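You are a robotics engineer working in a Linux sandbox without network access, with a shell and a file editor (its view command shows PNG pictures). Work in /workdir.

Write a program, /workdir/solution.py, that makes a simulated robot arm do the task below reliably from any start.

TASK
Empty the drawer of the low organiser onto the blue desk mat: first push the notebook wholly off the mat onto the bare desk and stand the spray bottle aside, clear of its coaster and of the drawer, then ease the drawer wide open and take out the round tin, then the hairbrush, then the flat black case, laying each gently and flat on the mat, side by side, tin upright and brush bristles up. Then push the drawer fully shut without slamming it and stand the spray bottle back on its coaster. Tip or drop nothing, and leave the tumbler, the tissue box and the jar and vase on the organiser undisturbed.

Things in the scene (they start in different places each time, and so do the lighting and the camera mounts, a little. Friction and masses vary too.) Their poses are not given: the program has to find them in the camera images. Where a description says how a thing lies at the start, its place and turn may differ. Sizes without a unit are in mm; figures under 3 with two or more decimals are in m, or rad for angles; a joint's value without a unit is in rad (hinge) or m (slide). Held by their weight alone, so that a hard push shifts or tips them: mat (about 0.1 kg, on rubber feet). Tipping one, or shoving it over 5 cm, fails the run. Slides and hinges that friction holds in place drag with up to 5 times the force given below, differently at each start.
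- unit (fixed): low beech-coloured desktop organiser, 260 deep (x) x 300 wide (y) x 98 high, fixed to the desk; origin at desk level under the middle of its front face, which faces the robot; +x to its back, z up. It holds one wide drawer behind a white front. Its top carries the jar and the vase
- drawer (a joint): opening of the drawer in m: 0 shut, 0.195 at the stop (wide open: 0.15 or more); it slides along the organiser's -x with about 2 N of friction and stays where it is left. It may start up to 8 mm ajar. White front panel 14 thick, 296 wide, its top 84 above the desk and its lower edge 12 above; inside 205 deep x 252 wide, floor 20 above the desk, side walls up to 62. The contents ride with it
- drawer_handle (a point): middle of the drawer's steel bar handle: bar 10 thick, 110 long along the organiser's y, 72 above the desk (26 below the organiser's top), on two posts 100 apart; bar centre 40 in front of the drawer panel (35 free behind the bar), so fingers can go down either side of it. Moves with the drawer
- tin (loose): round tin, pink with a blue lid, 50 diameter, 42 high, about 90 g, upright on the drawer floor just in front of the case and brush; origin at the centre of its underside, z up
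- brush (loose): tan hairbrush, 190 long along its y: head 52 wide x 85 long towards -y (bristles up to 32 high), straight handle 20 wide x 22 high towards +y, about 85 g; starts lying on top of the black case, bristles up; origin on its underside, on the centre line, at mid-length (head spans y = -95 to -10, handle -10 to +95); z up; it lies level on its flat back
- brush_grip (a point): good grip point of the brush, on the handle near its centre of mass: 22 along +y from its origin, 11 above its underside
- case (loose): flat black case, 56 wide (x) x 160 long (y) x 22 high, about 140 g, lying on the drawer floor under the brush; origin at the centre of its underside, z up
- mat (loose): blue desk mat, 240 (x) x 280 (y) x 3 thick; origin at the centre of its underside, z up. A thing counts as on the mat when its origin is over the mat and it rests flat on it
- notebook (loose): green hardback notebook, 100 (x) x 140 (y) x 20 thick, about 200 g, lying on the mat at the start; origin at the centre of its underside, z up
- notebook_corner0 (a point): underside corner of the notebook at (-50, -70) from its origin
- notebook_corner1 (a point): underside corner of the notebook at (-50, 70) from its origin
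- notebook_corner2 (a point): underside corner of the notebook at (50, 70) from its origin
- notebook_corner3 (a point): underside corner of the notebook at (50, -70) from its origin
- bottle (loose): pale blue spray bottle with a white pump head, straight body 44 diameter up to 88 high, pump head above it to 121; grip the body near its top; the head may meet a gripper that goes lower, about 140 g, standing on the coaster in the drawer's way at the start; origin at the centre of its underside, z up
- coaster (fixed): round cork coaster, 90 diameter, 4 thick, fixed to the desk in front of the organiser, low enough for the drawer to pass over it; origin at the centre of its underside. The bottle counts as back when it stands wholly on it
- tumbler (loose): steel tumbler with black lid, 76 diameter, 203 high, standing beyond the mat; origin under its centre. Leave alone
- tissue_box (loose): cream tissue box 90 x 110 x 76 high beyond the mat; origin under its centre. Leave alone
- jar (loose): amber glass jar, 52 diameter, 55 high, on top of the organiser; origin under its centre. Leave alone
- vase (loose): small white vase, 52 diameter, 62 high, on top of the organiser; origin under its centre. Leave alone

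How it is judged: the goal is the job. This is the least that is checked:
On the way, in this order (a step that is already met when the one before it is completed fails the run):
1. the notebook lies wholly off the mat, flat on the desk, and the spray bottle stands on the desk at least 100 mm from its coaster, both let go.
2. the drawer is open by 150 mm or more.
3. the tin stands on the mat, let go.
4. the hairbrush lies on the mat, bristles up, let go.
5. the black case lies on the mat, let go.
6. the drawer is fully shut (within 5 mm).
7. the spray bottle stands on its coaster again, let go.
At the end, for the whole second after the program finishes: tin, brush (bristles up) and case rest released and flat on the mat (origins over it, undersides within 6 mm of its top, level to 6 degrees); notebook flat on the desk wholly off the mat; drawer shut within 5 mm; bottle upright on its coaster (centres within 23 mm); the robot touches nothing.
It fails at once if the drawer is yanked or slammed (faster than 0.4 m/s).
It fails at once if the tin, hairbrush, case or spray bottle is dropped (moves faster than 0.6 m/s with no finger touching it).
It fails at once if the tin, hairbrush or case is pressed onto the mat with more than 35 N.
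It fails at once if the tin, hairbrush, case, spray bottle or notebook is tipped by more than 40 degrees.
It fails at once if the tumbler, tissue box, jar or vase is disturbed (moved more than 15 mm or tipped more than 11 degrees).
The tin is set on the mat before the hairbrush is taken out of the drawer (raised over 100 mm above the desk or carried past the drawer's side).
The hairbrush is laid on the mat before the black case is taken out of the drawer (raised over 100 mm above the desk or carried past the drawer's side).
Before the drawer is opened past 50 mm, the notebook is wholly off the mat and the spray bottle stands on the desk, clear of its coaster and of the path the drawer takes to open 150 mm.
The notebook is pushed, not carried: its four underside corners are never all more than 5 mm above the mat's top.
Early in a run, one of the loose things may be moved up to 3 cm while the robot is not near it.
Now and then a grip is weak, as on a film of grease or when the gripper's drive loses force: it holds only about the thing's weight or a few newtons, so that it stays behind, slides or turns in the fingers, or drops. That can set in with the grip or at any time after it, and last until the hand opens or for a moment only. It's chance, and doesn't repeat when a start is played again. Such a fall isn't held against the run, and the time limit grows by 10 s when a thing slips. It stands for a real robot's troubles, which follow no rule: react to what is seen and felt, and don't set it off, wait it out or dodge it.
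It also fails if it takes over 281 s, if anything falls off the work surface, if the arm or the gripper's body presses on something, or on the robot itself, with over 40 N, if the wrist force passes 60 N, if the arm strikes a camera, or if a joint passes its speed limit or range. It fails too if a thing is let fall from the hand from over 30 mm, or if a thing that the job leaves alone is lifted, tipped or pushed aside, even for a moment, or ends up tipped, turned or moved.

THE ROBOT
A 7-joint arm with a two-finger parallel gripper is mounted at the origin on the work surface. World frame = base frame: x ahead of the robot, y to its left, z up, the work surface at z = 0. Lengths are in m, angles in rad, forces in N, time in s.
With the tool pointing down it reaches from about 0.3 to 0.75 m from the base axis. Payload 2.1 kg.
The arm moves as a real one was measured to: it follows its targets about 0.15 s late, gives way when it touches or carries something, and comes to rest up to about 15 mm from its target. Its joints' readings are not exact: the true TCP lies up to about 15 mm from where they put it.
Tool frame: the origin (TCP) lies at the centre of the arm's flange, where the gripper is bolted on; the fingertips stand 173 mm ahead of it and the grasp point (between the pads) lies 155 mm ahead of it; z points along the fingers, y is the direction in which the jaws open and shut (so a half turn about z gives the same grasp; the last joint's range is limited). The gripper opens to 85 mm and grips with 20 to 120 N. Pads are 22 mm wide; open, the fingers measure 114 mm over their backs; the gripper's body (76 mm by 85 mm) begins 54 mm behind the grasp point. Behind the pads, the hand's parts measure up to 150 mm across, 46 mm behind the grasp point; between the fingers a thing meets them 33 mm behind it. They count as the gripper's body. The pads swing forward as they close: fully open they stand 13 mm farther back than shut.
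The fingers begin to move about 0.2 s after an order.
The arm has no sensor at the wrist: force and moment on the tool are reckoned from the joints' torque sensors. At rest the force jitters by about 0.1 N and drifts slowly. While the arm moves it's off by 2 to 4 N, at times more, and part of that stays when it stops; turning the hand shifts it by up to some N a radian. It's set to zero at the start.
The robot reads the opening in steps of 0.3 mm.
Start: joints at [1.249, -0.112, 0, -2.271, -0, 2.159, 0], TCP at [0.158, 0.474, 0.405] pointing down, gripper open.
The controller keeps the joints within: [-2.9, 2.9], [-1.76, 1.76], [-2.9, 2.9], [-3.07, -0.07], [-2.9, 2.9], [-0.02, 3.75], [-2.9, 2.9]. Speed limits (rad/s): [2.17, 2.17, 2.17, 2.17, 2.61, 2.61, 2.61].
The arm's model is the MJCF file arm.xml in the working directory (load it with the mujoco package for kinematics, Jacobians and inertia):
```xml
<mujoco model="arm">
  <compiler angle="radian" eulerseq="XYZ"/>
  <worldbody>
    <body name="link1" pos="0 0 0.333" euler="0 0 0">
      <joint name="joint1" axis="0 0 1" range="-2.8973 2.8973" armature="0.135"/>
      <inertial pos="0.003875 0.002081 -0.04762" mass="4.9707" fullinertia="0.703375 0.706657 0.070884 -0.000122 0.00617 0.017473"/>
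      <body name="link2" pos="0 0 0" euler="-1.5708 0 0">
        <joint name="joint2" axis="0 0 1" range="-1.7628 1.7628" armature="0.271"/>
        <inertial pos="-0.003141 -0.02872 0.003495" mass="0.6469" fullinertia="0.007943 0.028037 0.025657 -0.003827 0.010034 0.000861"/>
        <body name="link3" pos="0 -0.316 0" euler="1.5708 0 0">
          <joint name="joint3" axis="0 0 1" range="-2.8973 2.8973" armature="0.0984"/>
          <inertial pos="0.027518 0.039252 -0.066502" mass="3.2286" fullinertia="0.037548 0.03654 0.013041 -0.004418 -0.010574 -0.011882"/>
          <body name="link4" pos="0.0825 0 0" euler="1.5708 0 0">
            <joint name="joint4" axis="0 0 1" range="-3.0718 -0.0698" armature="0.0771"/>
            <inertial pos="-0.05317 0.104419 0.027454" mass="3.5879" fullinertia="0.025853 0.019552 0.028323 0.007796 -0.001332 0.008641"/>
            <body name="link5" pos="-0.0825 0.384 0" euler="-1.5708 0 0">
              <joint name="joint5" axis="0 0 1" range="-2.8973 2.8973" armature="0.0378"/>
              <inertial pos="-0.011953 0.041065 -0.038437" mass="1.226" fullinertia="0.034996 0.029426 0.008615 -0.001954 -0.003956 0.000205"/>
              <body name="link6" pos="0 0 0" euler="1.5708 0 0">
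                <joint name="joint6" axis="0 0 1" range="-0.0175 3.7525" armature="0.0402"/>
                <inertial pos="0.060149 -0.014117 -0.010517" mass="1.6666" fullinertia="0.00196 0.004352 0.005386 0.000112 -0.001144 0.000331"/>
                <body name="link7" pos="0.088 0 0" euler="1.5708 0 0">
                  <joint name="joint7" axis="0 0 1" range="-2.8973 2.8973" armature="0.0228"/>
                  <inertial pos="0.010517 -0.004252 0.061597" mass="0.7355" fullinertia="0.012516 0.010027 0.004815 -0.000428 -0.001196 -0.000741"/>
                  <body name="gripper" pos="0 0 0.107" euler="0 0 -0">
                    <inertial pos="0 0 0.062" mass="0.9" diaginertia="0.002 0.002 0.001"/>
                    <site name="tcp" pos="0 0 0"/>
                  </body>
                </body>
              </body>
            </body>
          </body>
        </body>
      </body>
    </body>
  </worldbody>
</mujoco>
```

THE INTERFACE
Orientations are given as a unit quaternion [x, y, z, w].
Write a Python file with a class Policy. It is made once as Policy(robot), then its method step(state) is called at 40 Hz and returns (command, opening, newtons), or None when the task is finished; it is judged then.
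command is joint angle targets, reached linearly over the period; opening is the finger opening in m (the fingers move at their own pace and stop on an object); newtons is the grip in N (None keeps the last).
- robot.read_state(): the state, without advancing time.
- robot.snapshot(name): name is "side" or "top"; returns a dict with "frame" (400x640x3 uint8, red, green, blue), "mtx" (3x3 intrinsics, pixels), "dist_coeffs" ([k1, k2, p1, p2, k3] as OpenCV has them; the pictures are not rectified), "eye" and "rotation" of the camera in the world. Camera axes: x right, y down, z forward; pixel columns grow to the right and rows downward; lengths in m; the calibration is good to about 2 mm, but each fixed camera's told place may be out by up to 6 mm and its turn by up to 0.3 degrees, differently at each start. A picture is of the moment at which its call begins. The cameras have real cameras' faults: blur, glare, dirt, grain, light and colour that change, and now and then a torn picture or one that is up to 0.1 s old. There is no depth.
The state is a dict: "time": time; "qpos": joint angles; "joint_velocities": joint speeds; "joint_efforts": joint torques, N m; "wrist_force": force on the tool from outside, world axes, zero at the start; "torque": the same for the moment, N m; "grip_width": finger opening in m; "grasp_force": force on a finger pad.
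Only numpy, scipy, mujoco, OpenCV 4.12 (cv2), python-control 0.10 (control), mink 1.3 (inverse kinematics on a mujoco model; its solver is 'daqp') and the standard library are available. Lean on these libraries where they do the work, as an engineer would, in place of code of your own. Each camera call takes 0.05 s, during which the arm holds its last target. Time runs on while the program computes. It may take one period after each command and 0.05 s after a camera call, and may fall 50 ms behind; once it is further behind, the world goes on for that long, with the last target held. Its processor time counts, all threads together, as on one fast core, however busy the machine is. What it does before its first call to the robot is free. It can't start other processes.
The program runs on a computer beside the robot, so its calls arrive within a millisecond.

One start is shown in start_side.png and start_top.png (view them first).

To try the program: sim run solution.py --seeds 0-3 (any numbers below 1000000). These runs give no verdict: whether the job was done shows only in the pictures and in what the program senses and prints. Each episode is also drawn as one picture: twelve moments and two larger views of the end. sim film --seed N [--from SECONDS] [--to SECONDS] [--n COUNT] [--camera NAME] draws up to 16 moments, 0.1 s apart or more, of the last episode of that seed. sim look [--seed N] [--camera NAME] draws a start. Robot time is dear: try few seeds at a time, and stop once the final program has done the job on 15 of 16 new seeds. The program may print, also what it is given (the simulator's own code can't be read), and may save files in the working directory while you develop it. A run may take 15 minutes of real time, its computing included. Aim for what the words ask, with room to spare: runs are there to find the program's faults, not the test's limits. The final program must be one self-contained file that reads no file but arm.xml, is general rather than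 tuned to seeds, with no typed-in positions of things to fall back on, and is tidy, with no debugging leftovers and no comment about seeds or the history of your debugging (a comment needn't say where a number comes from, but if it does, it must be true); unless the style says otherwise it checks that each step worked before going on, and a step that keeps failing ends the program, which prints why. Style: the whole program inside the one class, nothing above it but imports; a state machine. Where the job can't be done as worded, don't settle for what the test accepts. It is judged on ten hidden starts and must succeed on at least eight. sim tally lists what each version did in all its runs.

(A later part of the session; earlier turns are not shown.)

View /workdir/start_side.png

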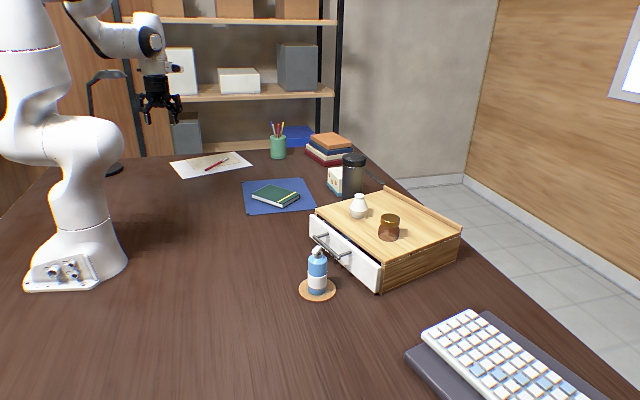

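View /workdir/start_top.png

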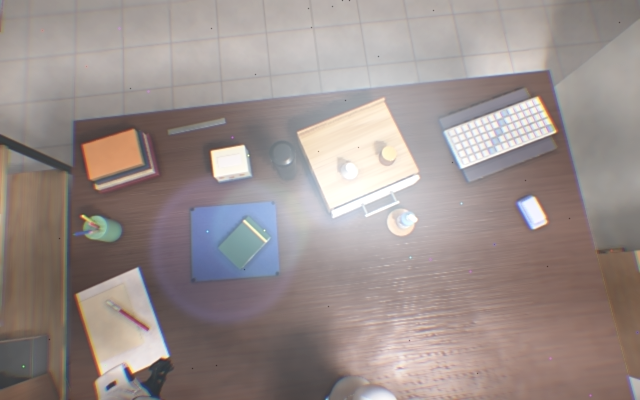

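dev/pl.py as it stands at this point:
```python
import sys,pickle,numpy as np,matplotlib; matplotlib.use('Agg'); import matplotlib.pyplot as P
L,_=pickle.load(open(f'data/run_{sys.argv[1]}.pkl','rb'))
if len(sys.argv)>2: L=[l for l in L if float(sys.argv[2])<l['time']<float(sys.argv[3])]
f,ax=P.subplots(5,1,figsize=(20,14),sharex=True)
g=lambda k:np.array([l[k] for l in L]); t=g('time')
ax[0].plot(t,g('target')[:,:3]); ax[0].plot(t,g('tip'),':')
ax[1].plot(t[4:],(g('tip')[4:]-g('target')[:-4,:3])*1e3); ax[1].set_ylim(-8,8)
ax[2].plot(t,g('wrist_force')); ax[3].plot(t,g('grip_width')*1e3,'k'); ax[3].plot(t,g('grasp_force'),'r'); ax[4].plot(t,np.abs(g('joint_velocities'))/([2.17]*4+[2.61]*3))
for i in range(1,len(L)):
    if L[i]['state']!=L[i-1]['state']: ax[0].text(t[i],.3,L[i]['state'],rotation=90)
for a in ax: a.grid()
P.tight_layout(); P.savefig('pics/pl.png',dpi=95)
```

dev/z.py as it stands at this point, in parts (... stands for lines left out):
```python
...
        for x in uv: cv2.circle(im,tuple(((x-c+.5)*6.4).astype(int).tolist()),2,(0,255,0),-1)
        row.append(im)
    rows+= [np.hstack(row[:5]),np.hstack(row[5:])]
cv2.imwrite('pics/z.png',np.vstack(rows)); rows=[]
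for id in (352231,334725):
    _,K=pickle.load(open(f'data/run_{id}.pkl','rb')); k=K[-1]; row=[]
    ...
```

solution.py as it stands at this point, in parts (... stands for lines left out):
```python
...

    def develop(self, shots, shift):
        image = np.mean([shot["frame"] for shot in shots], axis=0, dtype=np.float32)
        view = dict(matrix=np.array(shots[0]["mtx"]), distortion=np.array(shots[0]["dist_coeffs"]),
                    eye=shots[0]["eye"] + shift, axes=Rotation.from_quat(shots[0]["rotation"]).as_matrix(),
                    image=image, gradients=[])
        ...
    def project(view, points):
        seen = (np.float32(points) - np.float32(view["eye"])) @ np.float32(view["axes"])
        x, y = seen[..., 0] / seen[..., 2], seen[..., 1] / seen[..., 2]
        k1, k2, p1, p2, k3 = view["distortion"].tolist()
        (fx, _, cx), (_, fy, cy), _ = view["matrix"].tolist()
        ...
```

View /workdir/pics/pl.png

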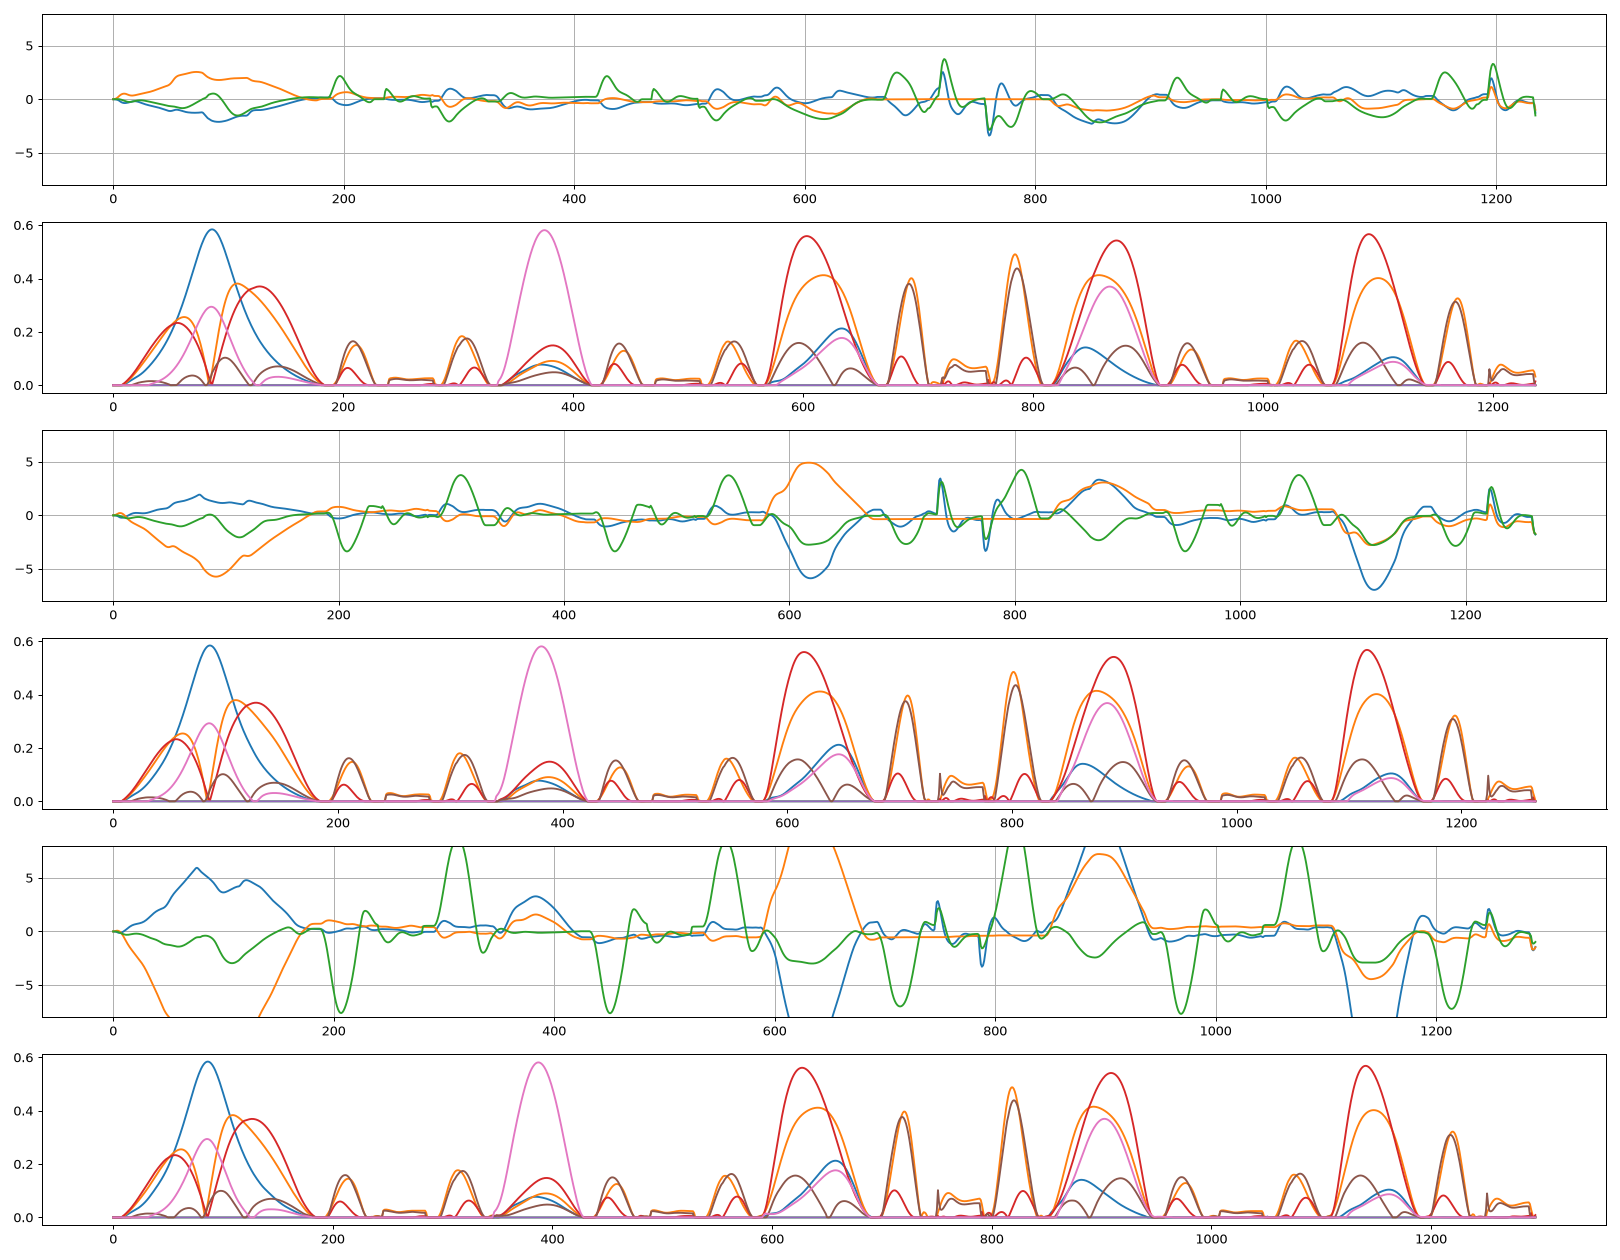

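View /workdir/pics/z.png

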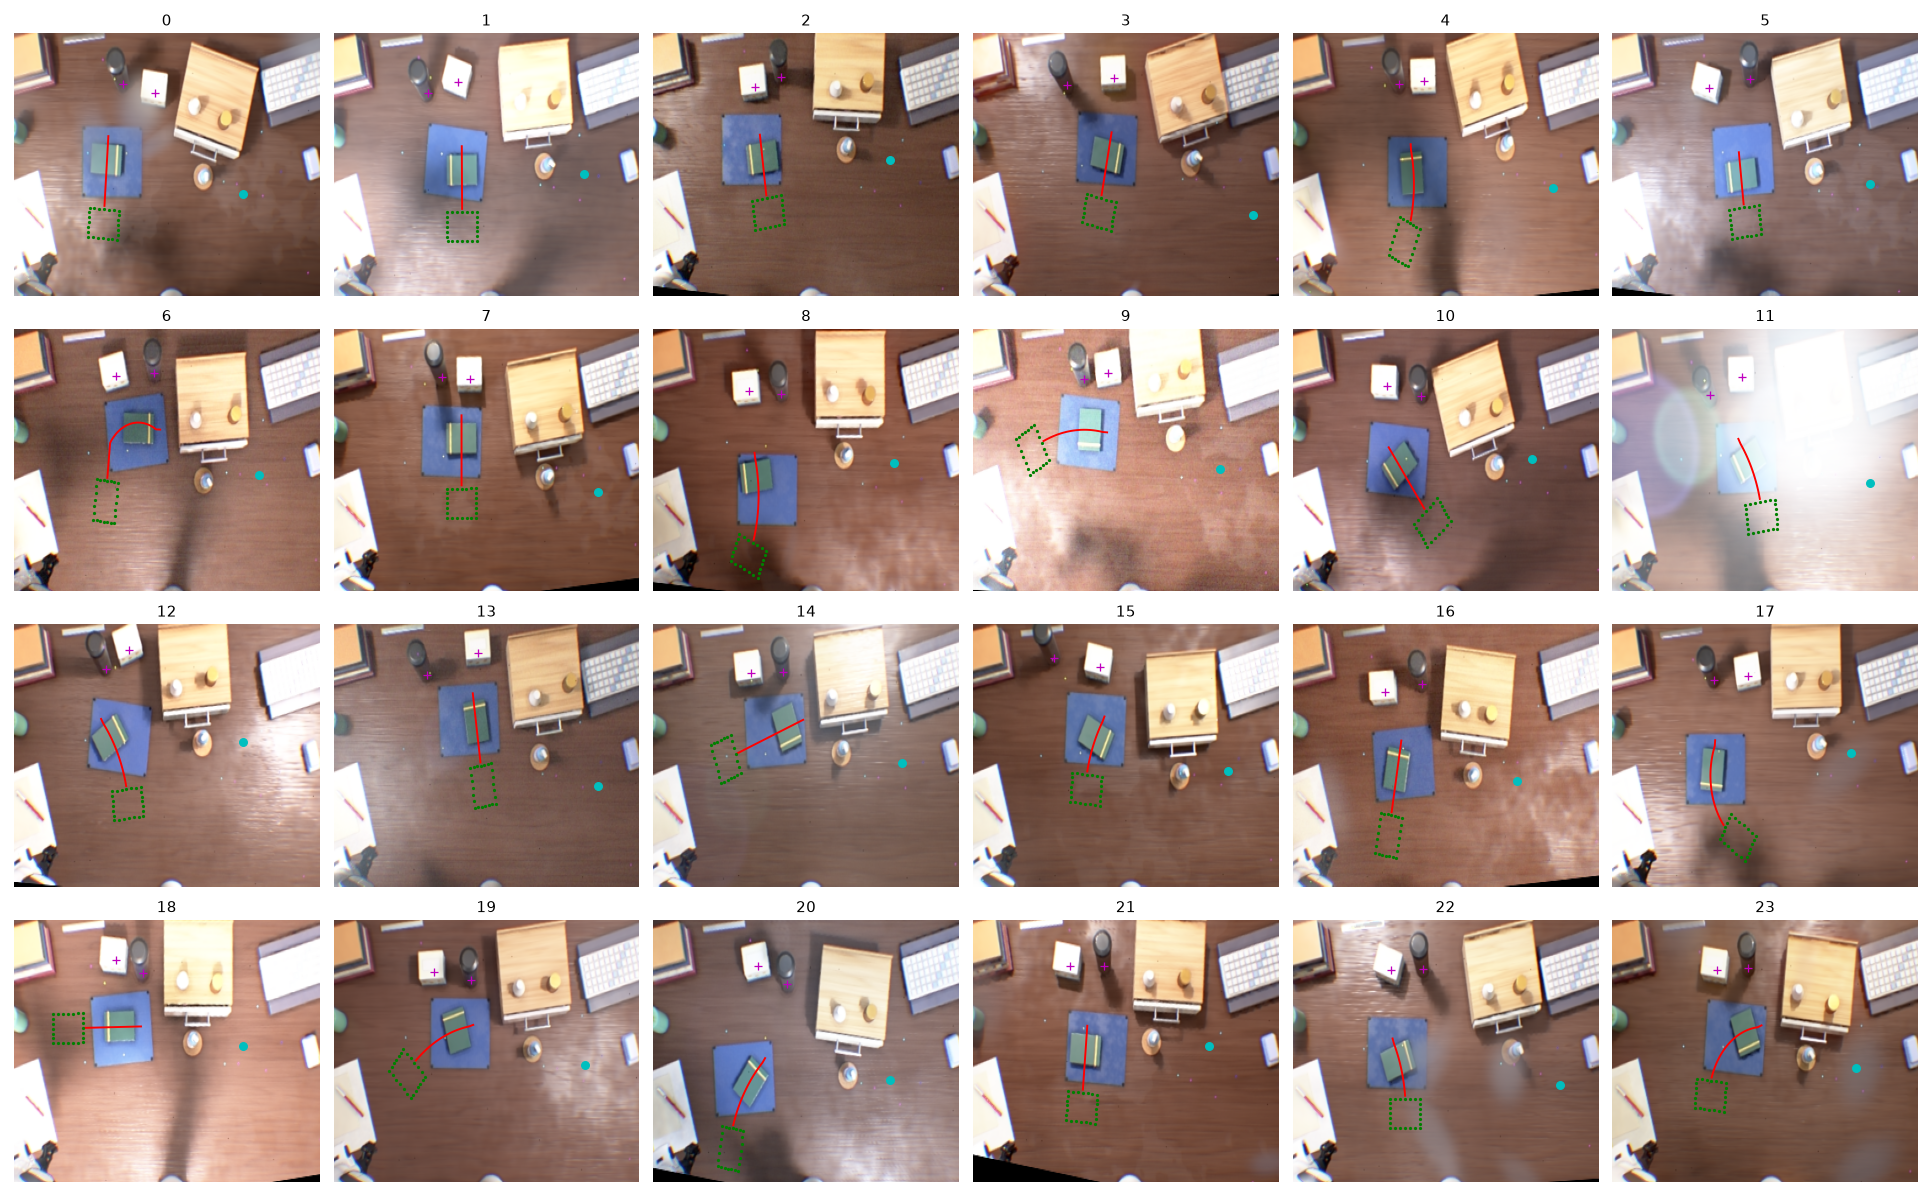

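```bash
cd /workdir; sed -i 's/    LAG = 4/    LAG = 3/' solution.py; rm -f data/live_* data/run_*
cat >> dev/log.py <<'E'
    def is_placed(s,t):
        r=super().is_placed(t); g=s.goal(t); p=s.poses[t]; f=[x for x in s._looks[-1]['fits'] if x[0]==t][-1]
        if r: s.report(f'   [{t} off goal {np.round((p-g)[:2]*1e3,1)} yaw {0 if t in s.ROUND else p[3]-g[3]:.3f} score {f[2]:.2f}]')
        else: s.report(f'   [{t} in unit {np.round(s.local(s.poses["unit"],p)*1e3)} z {p[2]} yaw {p[3]-s.poses["unit"][3]:.3f} score {f[2]:.2f} drawer {s.poses["unit"][4]:.4f}]')
        return r
E
cat > dev/go.sh <<'E'
cd /workdir; cat solution.py dev/log.py > dev/run.py; rm -f data/live_*; sim run dev/run.py --seeds $1
E
time bash dev/go.sh 0-3
```

```text
seed 0: stopped at 145.36 s: the program stopped with an error, or used up its computing time (145.36 s, 2.48 s of it while the program computed)
  peaks (forces smoothed over 0.04 s; joint_speed as a share of its limit): {'wrist_N': 7.25, 'joint_speed': 0.64}
  printed:
    Traceback (most recent call last):
      File "/workdir/dev/run.py", line 861, in step
        _pk.dump((s._log[-40:],s._looks[getattr(s,'_n',0):]),f); s._n=len(s._looks)
        ~~~~~~~~^^^^^^^^^^^^^^^^^^^^^^^^^^^^^^^^^^^^^^^^^^^^^^^
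    OSError: [Errno 27] File too large
    LOG 352231
       8.8 s  feel_desk: the fingertips are [ 0.   0.  -5.6] mm from where the joints put them
      16.5 s  feel_front: the fingertips are [-3.2  0.9 -5.6] mm from where the joints put them
      23.6 s  feel_side: the fingertips are [-2.5  3.6 -5.6] mm from where the joints put them
      44.1 s  locate:    [bottle in unit [-118.  -19.] z 0.004 yaw 0.271 score 1.03 drawer 0.0053]
      53.5 s  set_down: down at 0.2
      58.0 s  locate:    [bottle off goal [0.9 1.8] yaw 0.000 score 0.97]
      58.0 s  locate: the bottle is in place
      71.3 s  locate:    [tin in unit [-150.   29.] z 0.02 yaw 0.000 score 1.08 drawer 0.1900]
      86.8 s  set_down: down at 2.2
      91.9 s  locate:    [tin off goal [ 1.4 -8.5] yaw 0.000 score 1.01]
      91.9 s  locate: the tin is in place
      92.7 s  locate:    [brush in unit [-82.  11.] z 0.041999999999999996 yaw 0.070 score 1.00 drawer 0.1900]
     106.2 s  set_down: down at 1.4
     111.0 s  locate:    [brush off goal [ 0.6 -3.1] yaw 0.010 score 1.12]
     111.0 s  locate: the brush is in place
     111.8 s  locate:    [case in unit [-84.  11.] z 0.02 yaw 0.018 score 0.91 drawer 0.1900]
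     125.4 s  set_down: down at 1.3
     130.0 s  locate:    [case in unit [-155.  285.] z 0.003 yaw -1.350 score 0.76 drawer 0.1900]
     133.9 s  grasp: met something on the way down to the case
     137.4 s  locate:    [case in unit [-153.  276.] z 0.003 yaw -1.359 score 0.88 drawer 0.1900]
     141.2 s  grasp: met something on the way down to the case
     144.8 s  locate:    [case in unit [-153.  277.] z 0.003 yaw -1.349 score 0.87 drawer 0.1900]
seed 1: stopped at 163.18 s: the program stopped with an error, or used up its computing time (163.18 s, 2.23 s of it while the program computed)
  peaks (forces smoothed over 0.04 s; joint_speed as a share of its limit): {'wrist_N': 22.31, 'joint_speed': 0.61}
  printed:
    Traceback (most recent call last):
      File "/workdir/dev/run.py", line 858, in step
        if r is None or (len(s._log)>100 and s.state!=s._log[-2]['state'] and False): s._save()
                                                                                      ~~~~~~~^^
      File "/workdir/dev/run.py", line 851, in _save
        fn='/workdir/data/run_%d.pkl'%s._id; _pk.dump((s._log,s._looks),open(fn,'wb'))
                                             ~~~~~~~~^^^^^^^^^^^^^^^^^^^^^^^^^^^^^^^^^
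    OSError: [Errno 27] File too large
    LOG 334725
       9.9 s  feel_desk: the fingertips are [ 0.   0.  -6.7] mm from where the joints put them
      18.3 s  feel_front: the fingertips are [-11.9  -1.1  -6.7] mm from where the joints put them
      24.5 s  feel_side: the fingertips are [-13.3  14.2  -6.7] mm from where the joints put them
      45.2 s  locate:    [bottle in unit [-118.  -36.] z 0.004 yaw -0.089 score 1.09 drawer 0.0020]
      54.7 s  set_down: down at 0.1
      59.6 s  locate:    [bottle off goal [2.1 3.3] yaw 0.000 score 1.08]
      59.6 s  locate: the bottle is in place
      73.3 s  locate:    [tin in unit [-145.  -23.] z 0.02 yaw 0.000 score 0.91 drawer 0.1831]
      88.8 s  set_down: down at 0.9
      93.5 s  locate:    [tin off goal [  0.1 -10.2] yaw 0.000 score 1.04]
      93.5 s  locate: the tin is in place
      94.3 s  locate:    [brush in unit [-90.  19.] z 0.041999999999999996 yaw -0.026 score 0.93 drawer 0.1831]
     108.1 s  set_down: down at 1.3
     112.6 s  locate:    [brush off goal [ 0.7 -5.2] yaw 0.009 score 1.13]
     112.6 s  locate: the brush is in place
     113.5 s  locate:    [case in unit [-88.  15.] z 0.02 yaw 0.015 score 0.66 drawer 0.1831]
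     128.3 s  set_down: down at 0.9
     132.7 s  locate:    [case off goal [ 3.9 -9.8] yaw -0.025 score 0.69]
     132.7 s  locate: the case is in place
     143.0 s  shut_drawer: shut at -1.2
     147.2 s  locate:    [bottle in unit [-158. -222.] z 0.0 yaw -0.089 score 1.09 drawer -0.0005]
     157.8 s  set_down: down at -1.9
     162.5 s  locate:    [bottle off goal [-1.7  0.1] yaw 0.000 score 1.09]
     162.5 s  locate: the bottle is in place
     163.2 s  inspect:    [bottle off goal [-1.7  0.1] yaw 0.000 score 1.09]
     163.2 s  inspect:    [tin off goal [ -0.  -11.1] yaw 0.000 score 0.99]
     163.2 s  inspect:    [brush off goal [ 0.7 -5.2] yaw 0.009 score 1.11]
     163.2 s  inspect:    [case off goal [ 3.9 -9.8] yaw -0.025 score 0.69]
     163.2 s  inspect: the job is done
seed 2: stopped at 150.37 s: the program stopped with an error, or used up its computing time (150.37 s, 2.5 s of it while the program computed)
  peaks (forces smoothed over 0.04 s; joint_speed as a share of its limit): {'wrist_N': 7.16, 'joint_speed': 0.59}
  printed:
    Traceback (most recent call last):
      File "/workdir/dev/run.py", line 861, in step
        _pk.dump((s._log[-40:],s._looks[getattr(s,'_n',0):]),f); s._n=len(s._looks)
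        ~~~~~~~~^^^^^^^^^^^^^^^^^^^^^^^^^^^^^^^^^^^^^^^^^^^^^^^
    OSError: [Errno 27] File too large
    LOG 346155
       9.5 s  feel_desk: the fingertips are [ 0.   0.  -6.6] mm from where the joints put them
      17.2 s  feel_front: the fingertips are [ 0.4 -0.  -6.6] mm from where the joints put them
      24.9 s  feel_side: the fingertips are [ 0.7  5.7 -6.6] mm from where the joints put them
      45.1 s  locate:    [bottle in unit [-111.   -8.] z 0.004 yaw 0.046 score 0.90 drawer 0.0039]
      54.9 s  set_down: down at 0.5
      60.0 s  locate:    [bottle off goal [2.6 1.4] yaw 0.000 score 0.97]
      60.0 s  locate: the bottle is in place
      73.0 s  locate:    [tin in unit [-150.  -11.] z 0.02 yaw 0.000 score 0.97 drawer 0.1903]
      88.4 s  set_down: down at 1.6
      93.7 s  locate:    [tin off goal [  1.6 -11.2] yaw 0.000 score 0.95]
      93.7 s  locate: the tin is in place
      94.4 s  locate:    [brush in unit [-87. -17.] z 0.041999999999999996 yaw -0.065 score 1.00 drawer 0.1903]
     109.1 s  set_down: down at 0.6
     114.1 s  locate:    [brush off goal [ 3.3 -5.6] yaw 0.011 score 1.15]
     114.1 s  locate: the brush is in place
     114.9 s  locate:    [case in unit [-89. -20.] z 0.02 yaw -0.044 score 0.98 drawer 0.1903]
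     129.3 s  set_down: down at 0.6
     134.0 s  locate:    [case in unit [-128.  309.] z 0.003 yaw -1.637 score 0.69 drawer 0.1903]
     138.0 s  grasp: met something on the way down to the case
     141.7 s  locate:    [case in unit [-126.  299.] z 0.003 yaw -1.535 score 0.77 drawer 0.1903]
     145.8 s  grasp: met something on the way down to the case
     149.4 s  locate:    [case in unit [-125.  298.] z 0.003 yaw -1.535 score 0.76 drawer 0.1903]
seed 3: stopped at 21.63 s: the arm or the gripper's body pressed on something with over 40 N (gripper body on unit_c1) (21.63 s, 1.0 s of it while the program computed)
  peaks (forces smoothed over 0.04 s; joint_speed as a share of its limit): {'wrist_N': 47.9, 'joint_speed': 0.78}
  printed:
    LOG 359184
      10.9 s  feel_desk: the fingertips are [ 0.   0.  -6.9] mm from where the joints put them
      18.9 s  feel_front: the fingertips are [-7.2 -1.8 -6.9] mm from where the joints put them
seed 0 drawn, picture: /workdir/pics/film_32_0.png
seed 1 drawn, picture: /workdir/pics/film_32_1.png
seed 2 drawn, picture: /workdir/pics/film_32_2.png
seed 3 drawn, picture: /workdir/pics/film_32_3.png
4 run

real	2m58.076s
user	0m0.032s
sys	0m0.004s
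```

View /workdir/pics/film_32_0.png

```bash
cd /workdir; ls -la data | grep -E "live|run"; cat > dev/lib.py <<'E'
import sys,pickle,glob,numpy as np,cv2
sys.path.insert(0,'/workdir'); from solution import Policy as Po
def load(id):
    L=[];K=[]
    for fn in sorted(glob.glob(f'/workdir/data/live_{id}*.pkl')):
        with open(fn,'rb') as f:
            while True:
                try: a,b=pickle.load(f)
                except Exception: break
                L+=a;K+=b
    return L,K
def revive(o,k):
    from scipy.spatial.transform import Rotation
    o.offset=k['offset']; o.poses={a:b.copy() for a,b in k['poses'].items()}
    o.sense(dict(qpos=k['q'],wrist_force=np.zeros(3),time=k['t'],grip_width=k['w'],grasp_force=0))
    o.views={n:o.develop([dict(frame=v['image'],mtx=v['matrix'],dist_coeffs=v['distortion'],eye=v['eye'],rotation=Rotation.from_matrix(v['axes']).as_quat())],0) for n,v in k['views'].items()}
def crop(o,v,centre,fits,size=(110,90),k=4):
    u,w=o.project(v,np.array(centre[:3])[None]+(0,0,.02)); c=np.array([round(float(u[0])),round(float(w[0]))])-np.array(size)//2
    im=cv2.getRectSubPix(v['image'].astype(np.float32),size,(float(c[0]+size[0]/2-.5),float(c[1]+size[1]/2-.5))); im=im*min(1.8,max(1,110/im.mean()))
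    im=cv2.resize(np.clip(im[:,:,::-1],0,255).astype(np.uint8),None,fx=k,fy=k,interpolation=cv2.INTER_CUBIC)
    for n,p,*_ in fits:
        a,b,_,_,wt=o.probes(v,o.shapes[n],p[None])
        for x,y,z in zip(a[0],b[0],wt[0]):
            if z>.1: cv2.circle(im,(int(((x+.5-c[0])*k-.5)*16),int(((y+.5-c[1])*k-.5)*16)),14,(0,0,255),-1,cv2.LINE_AA,4)
    return im
E
sed -i "s/^L,_=pickle.*/sys.path.insert(0,'dev'); from lib import load; L,_=load(sys.argv[1])/; s/\[4:\]/[3:]/g; s/\[:-4,/[:-3,/" dev/pl.py
python3 dev/pl.py 359184 17 22
cat > dev/z.py <<'E'
import sys; sys.path.insert(0,'dev'); from lib import *
o=Po(None); rows=[]
for id in (352231,334725,346155):
    L,K=load(id); ks=[k for k in K if any(f[0]=='case' for f in k['fits']) and k['state']=='locate']
    row=[]
    for k in ks[:2]:
        f=[x for x in k['fits'] if x[0]=='case'][-1]
        row+=[crop(o,v,f[1],[f],(100,80),4.8) for v in k['views'].values()]
    rows.append(np.hstack(row))
cv2.imwrite('pics/z.png',np.vstack(rows))
E
python3 dev/z.py; sim film --seed 3 --from 20 --to 21.7 --n 6
```

View /workdir/pics/z.png

View /workdir/pics/pl.png

View /workdir/pics/film_32_3.png

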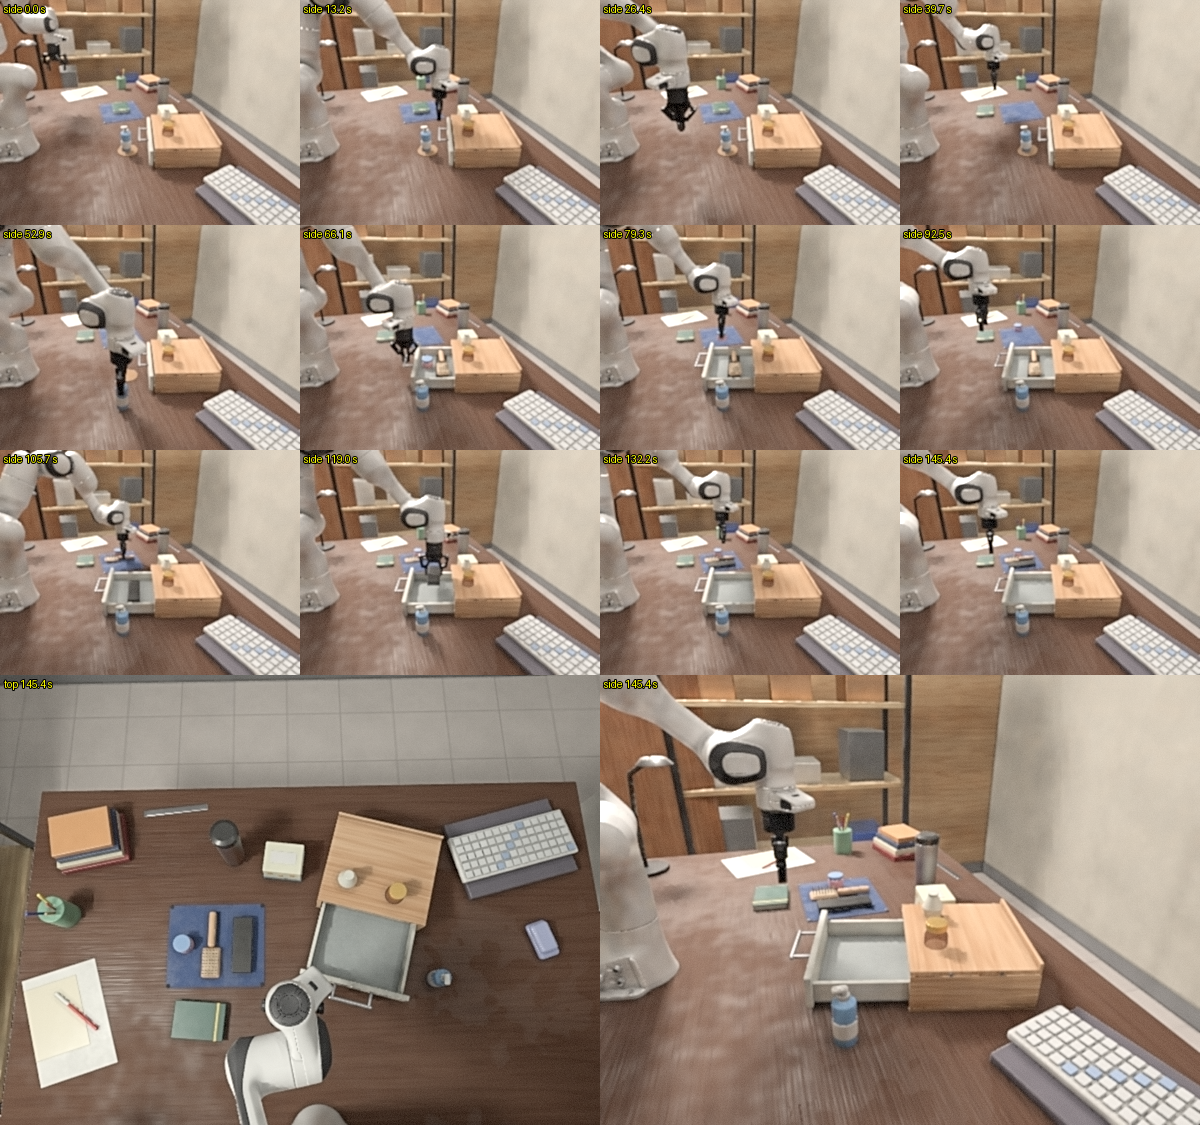

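```text
-rw-r--r-- 1 agent agent 64849528 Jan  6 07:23 live_334725.pkl
-rw-r--r-- 1 agent agent 67108864 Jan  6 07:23 live_346155.pkl
-rw-r--r-- 1 agent agent 67108864 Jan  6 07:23 live_352231.pkl
-rw-r--r-- 1 agent agent  3517520 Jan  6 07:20 live_359184.pkl
-rw-r--r-- 1 agent agent 67108864 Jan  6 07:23 run_334725.pkl
picture: /workdir/pics/part_0_3.png
```

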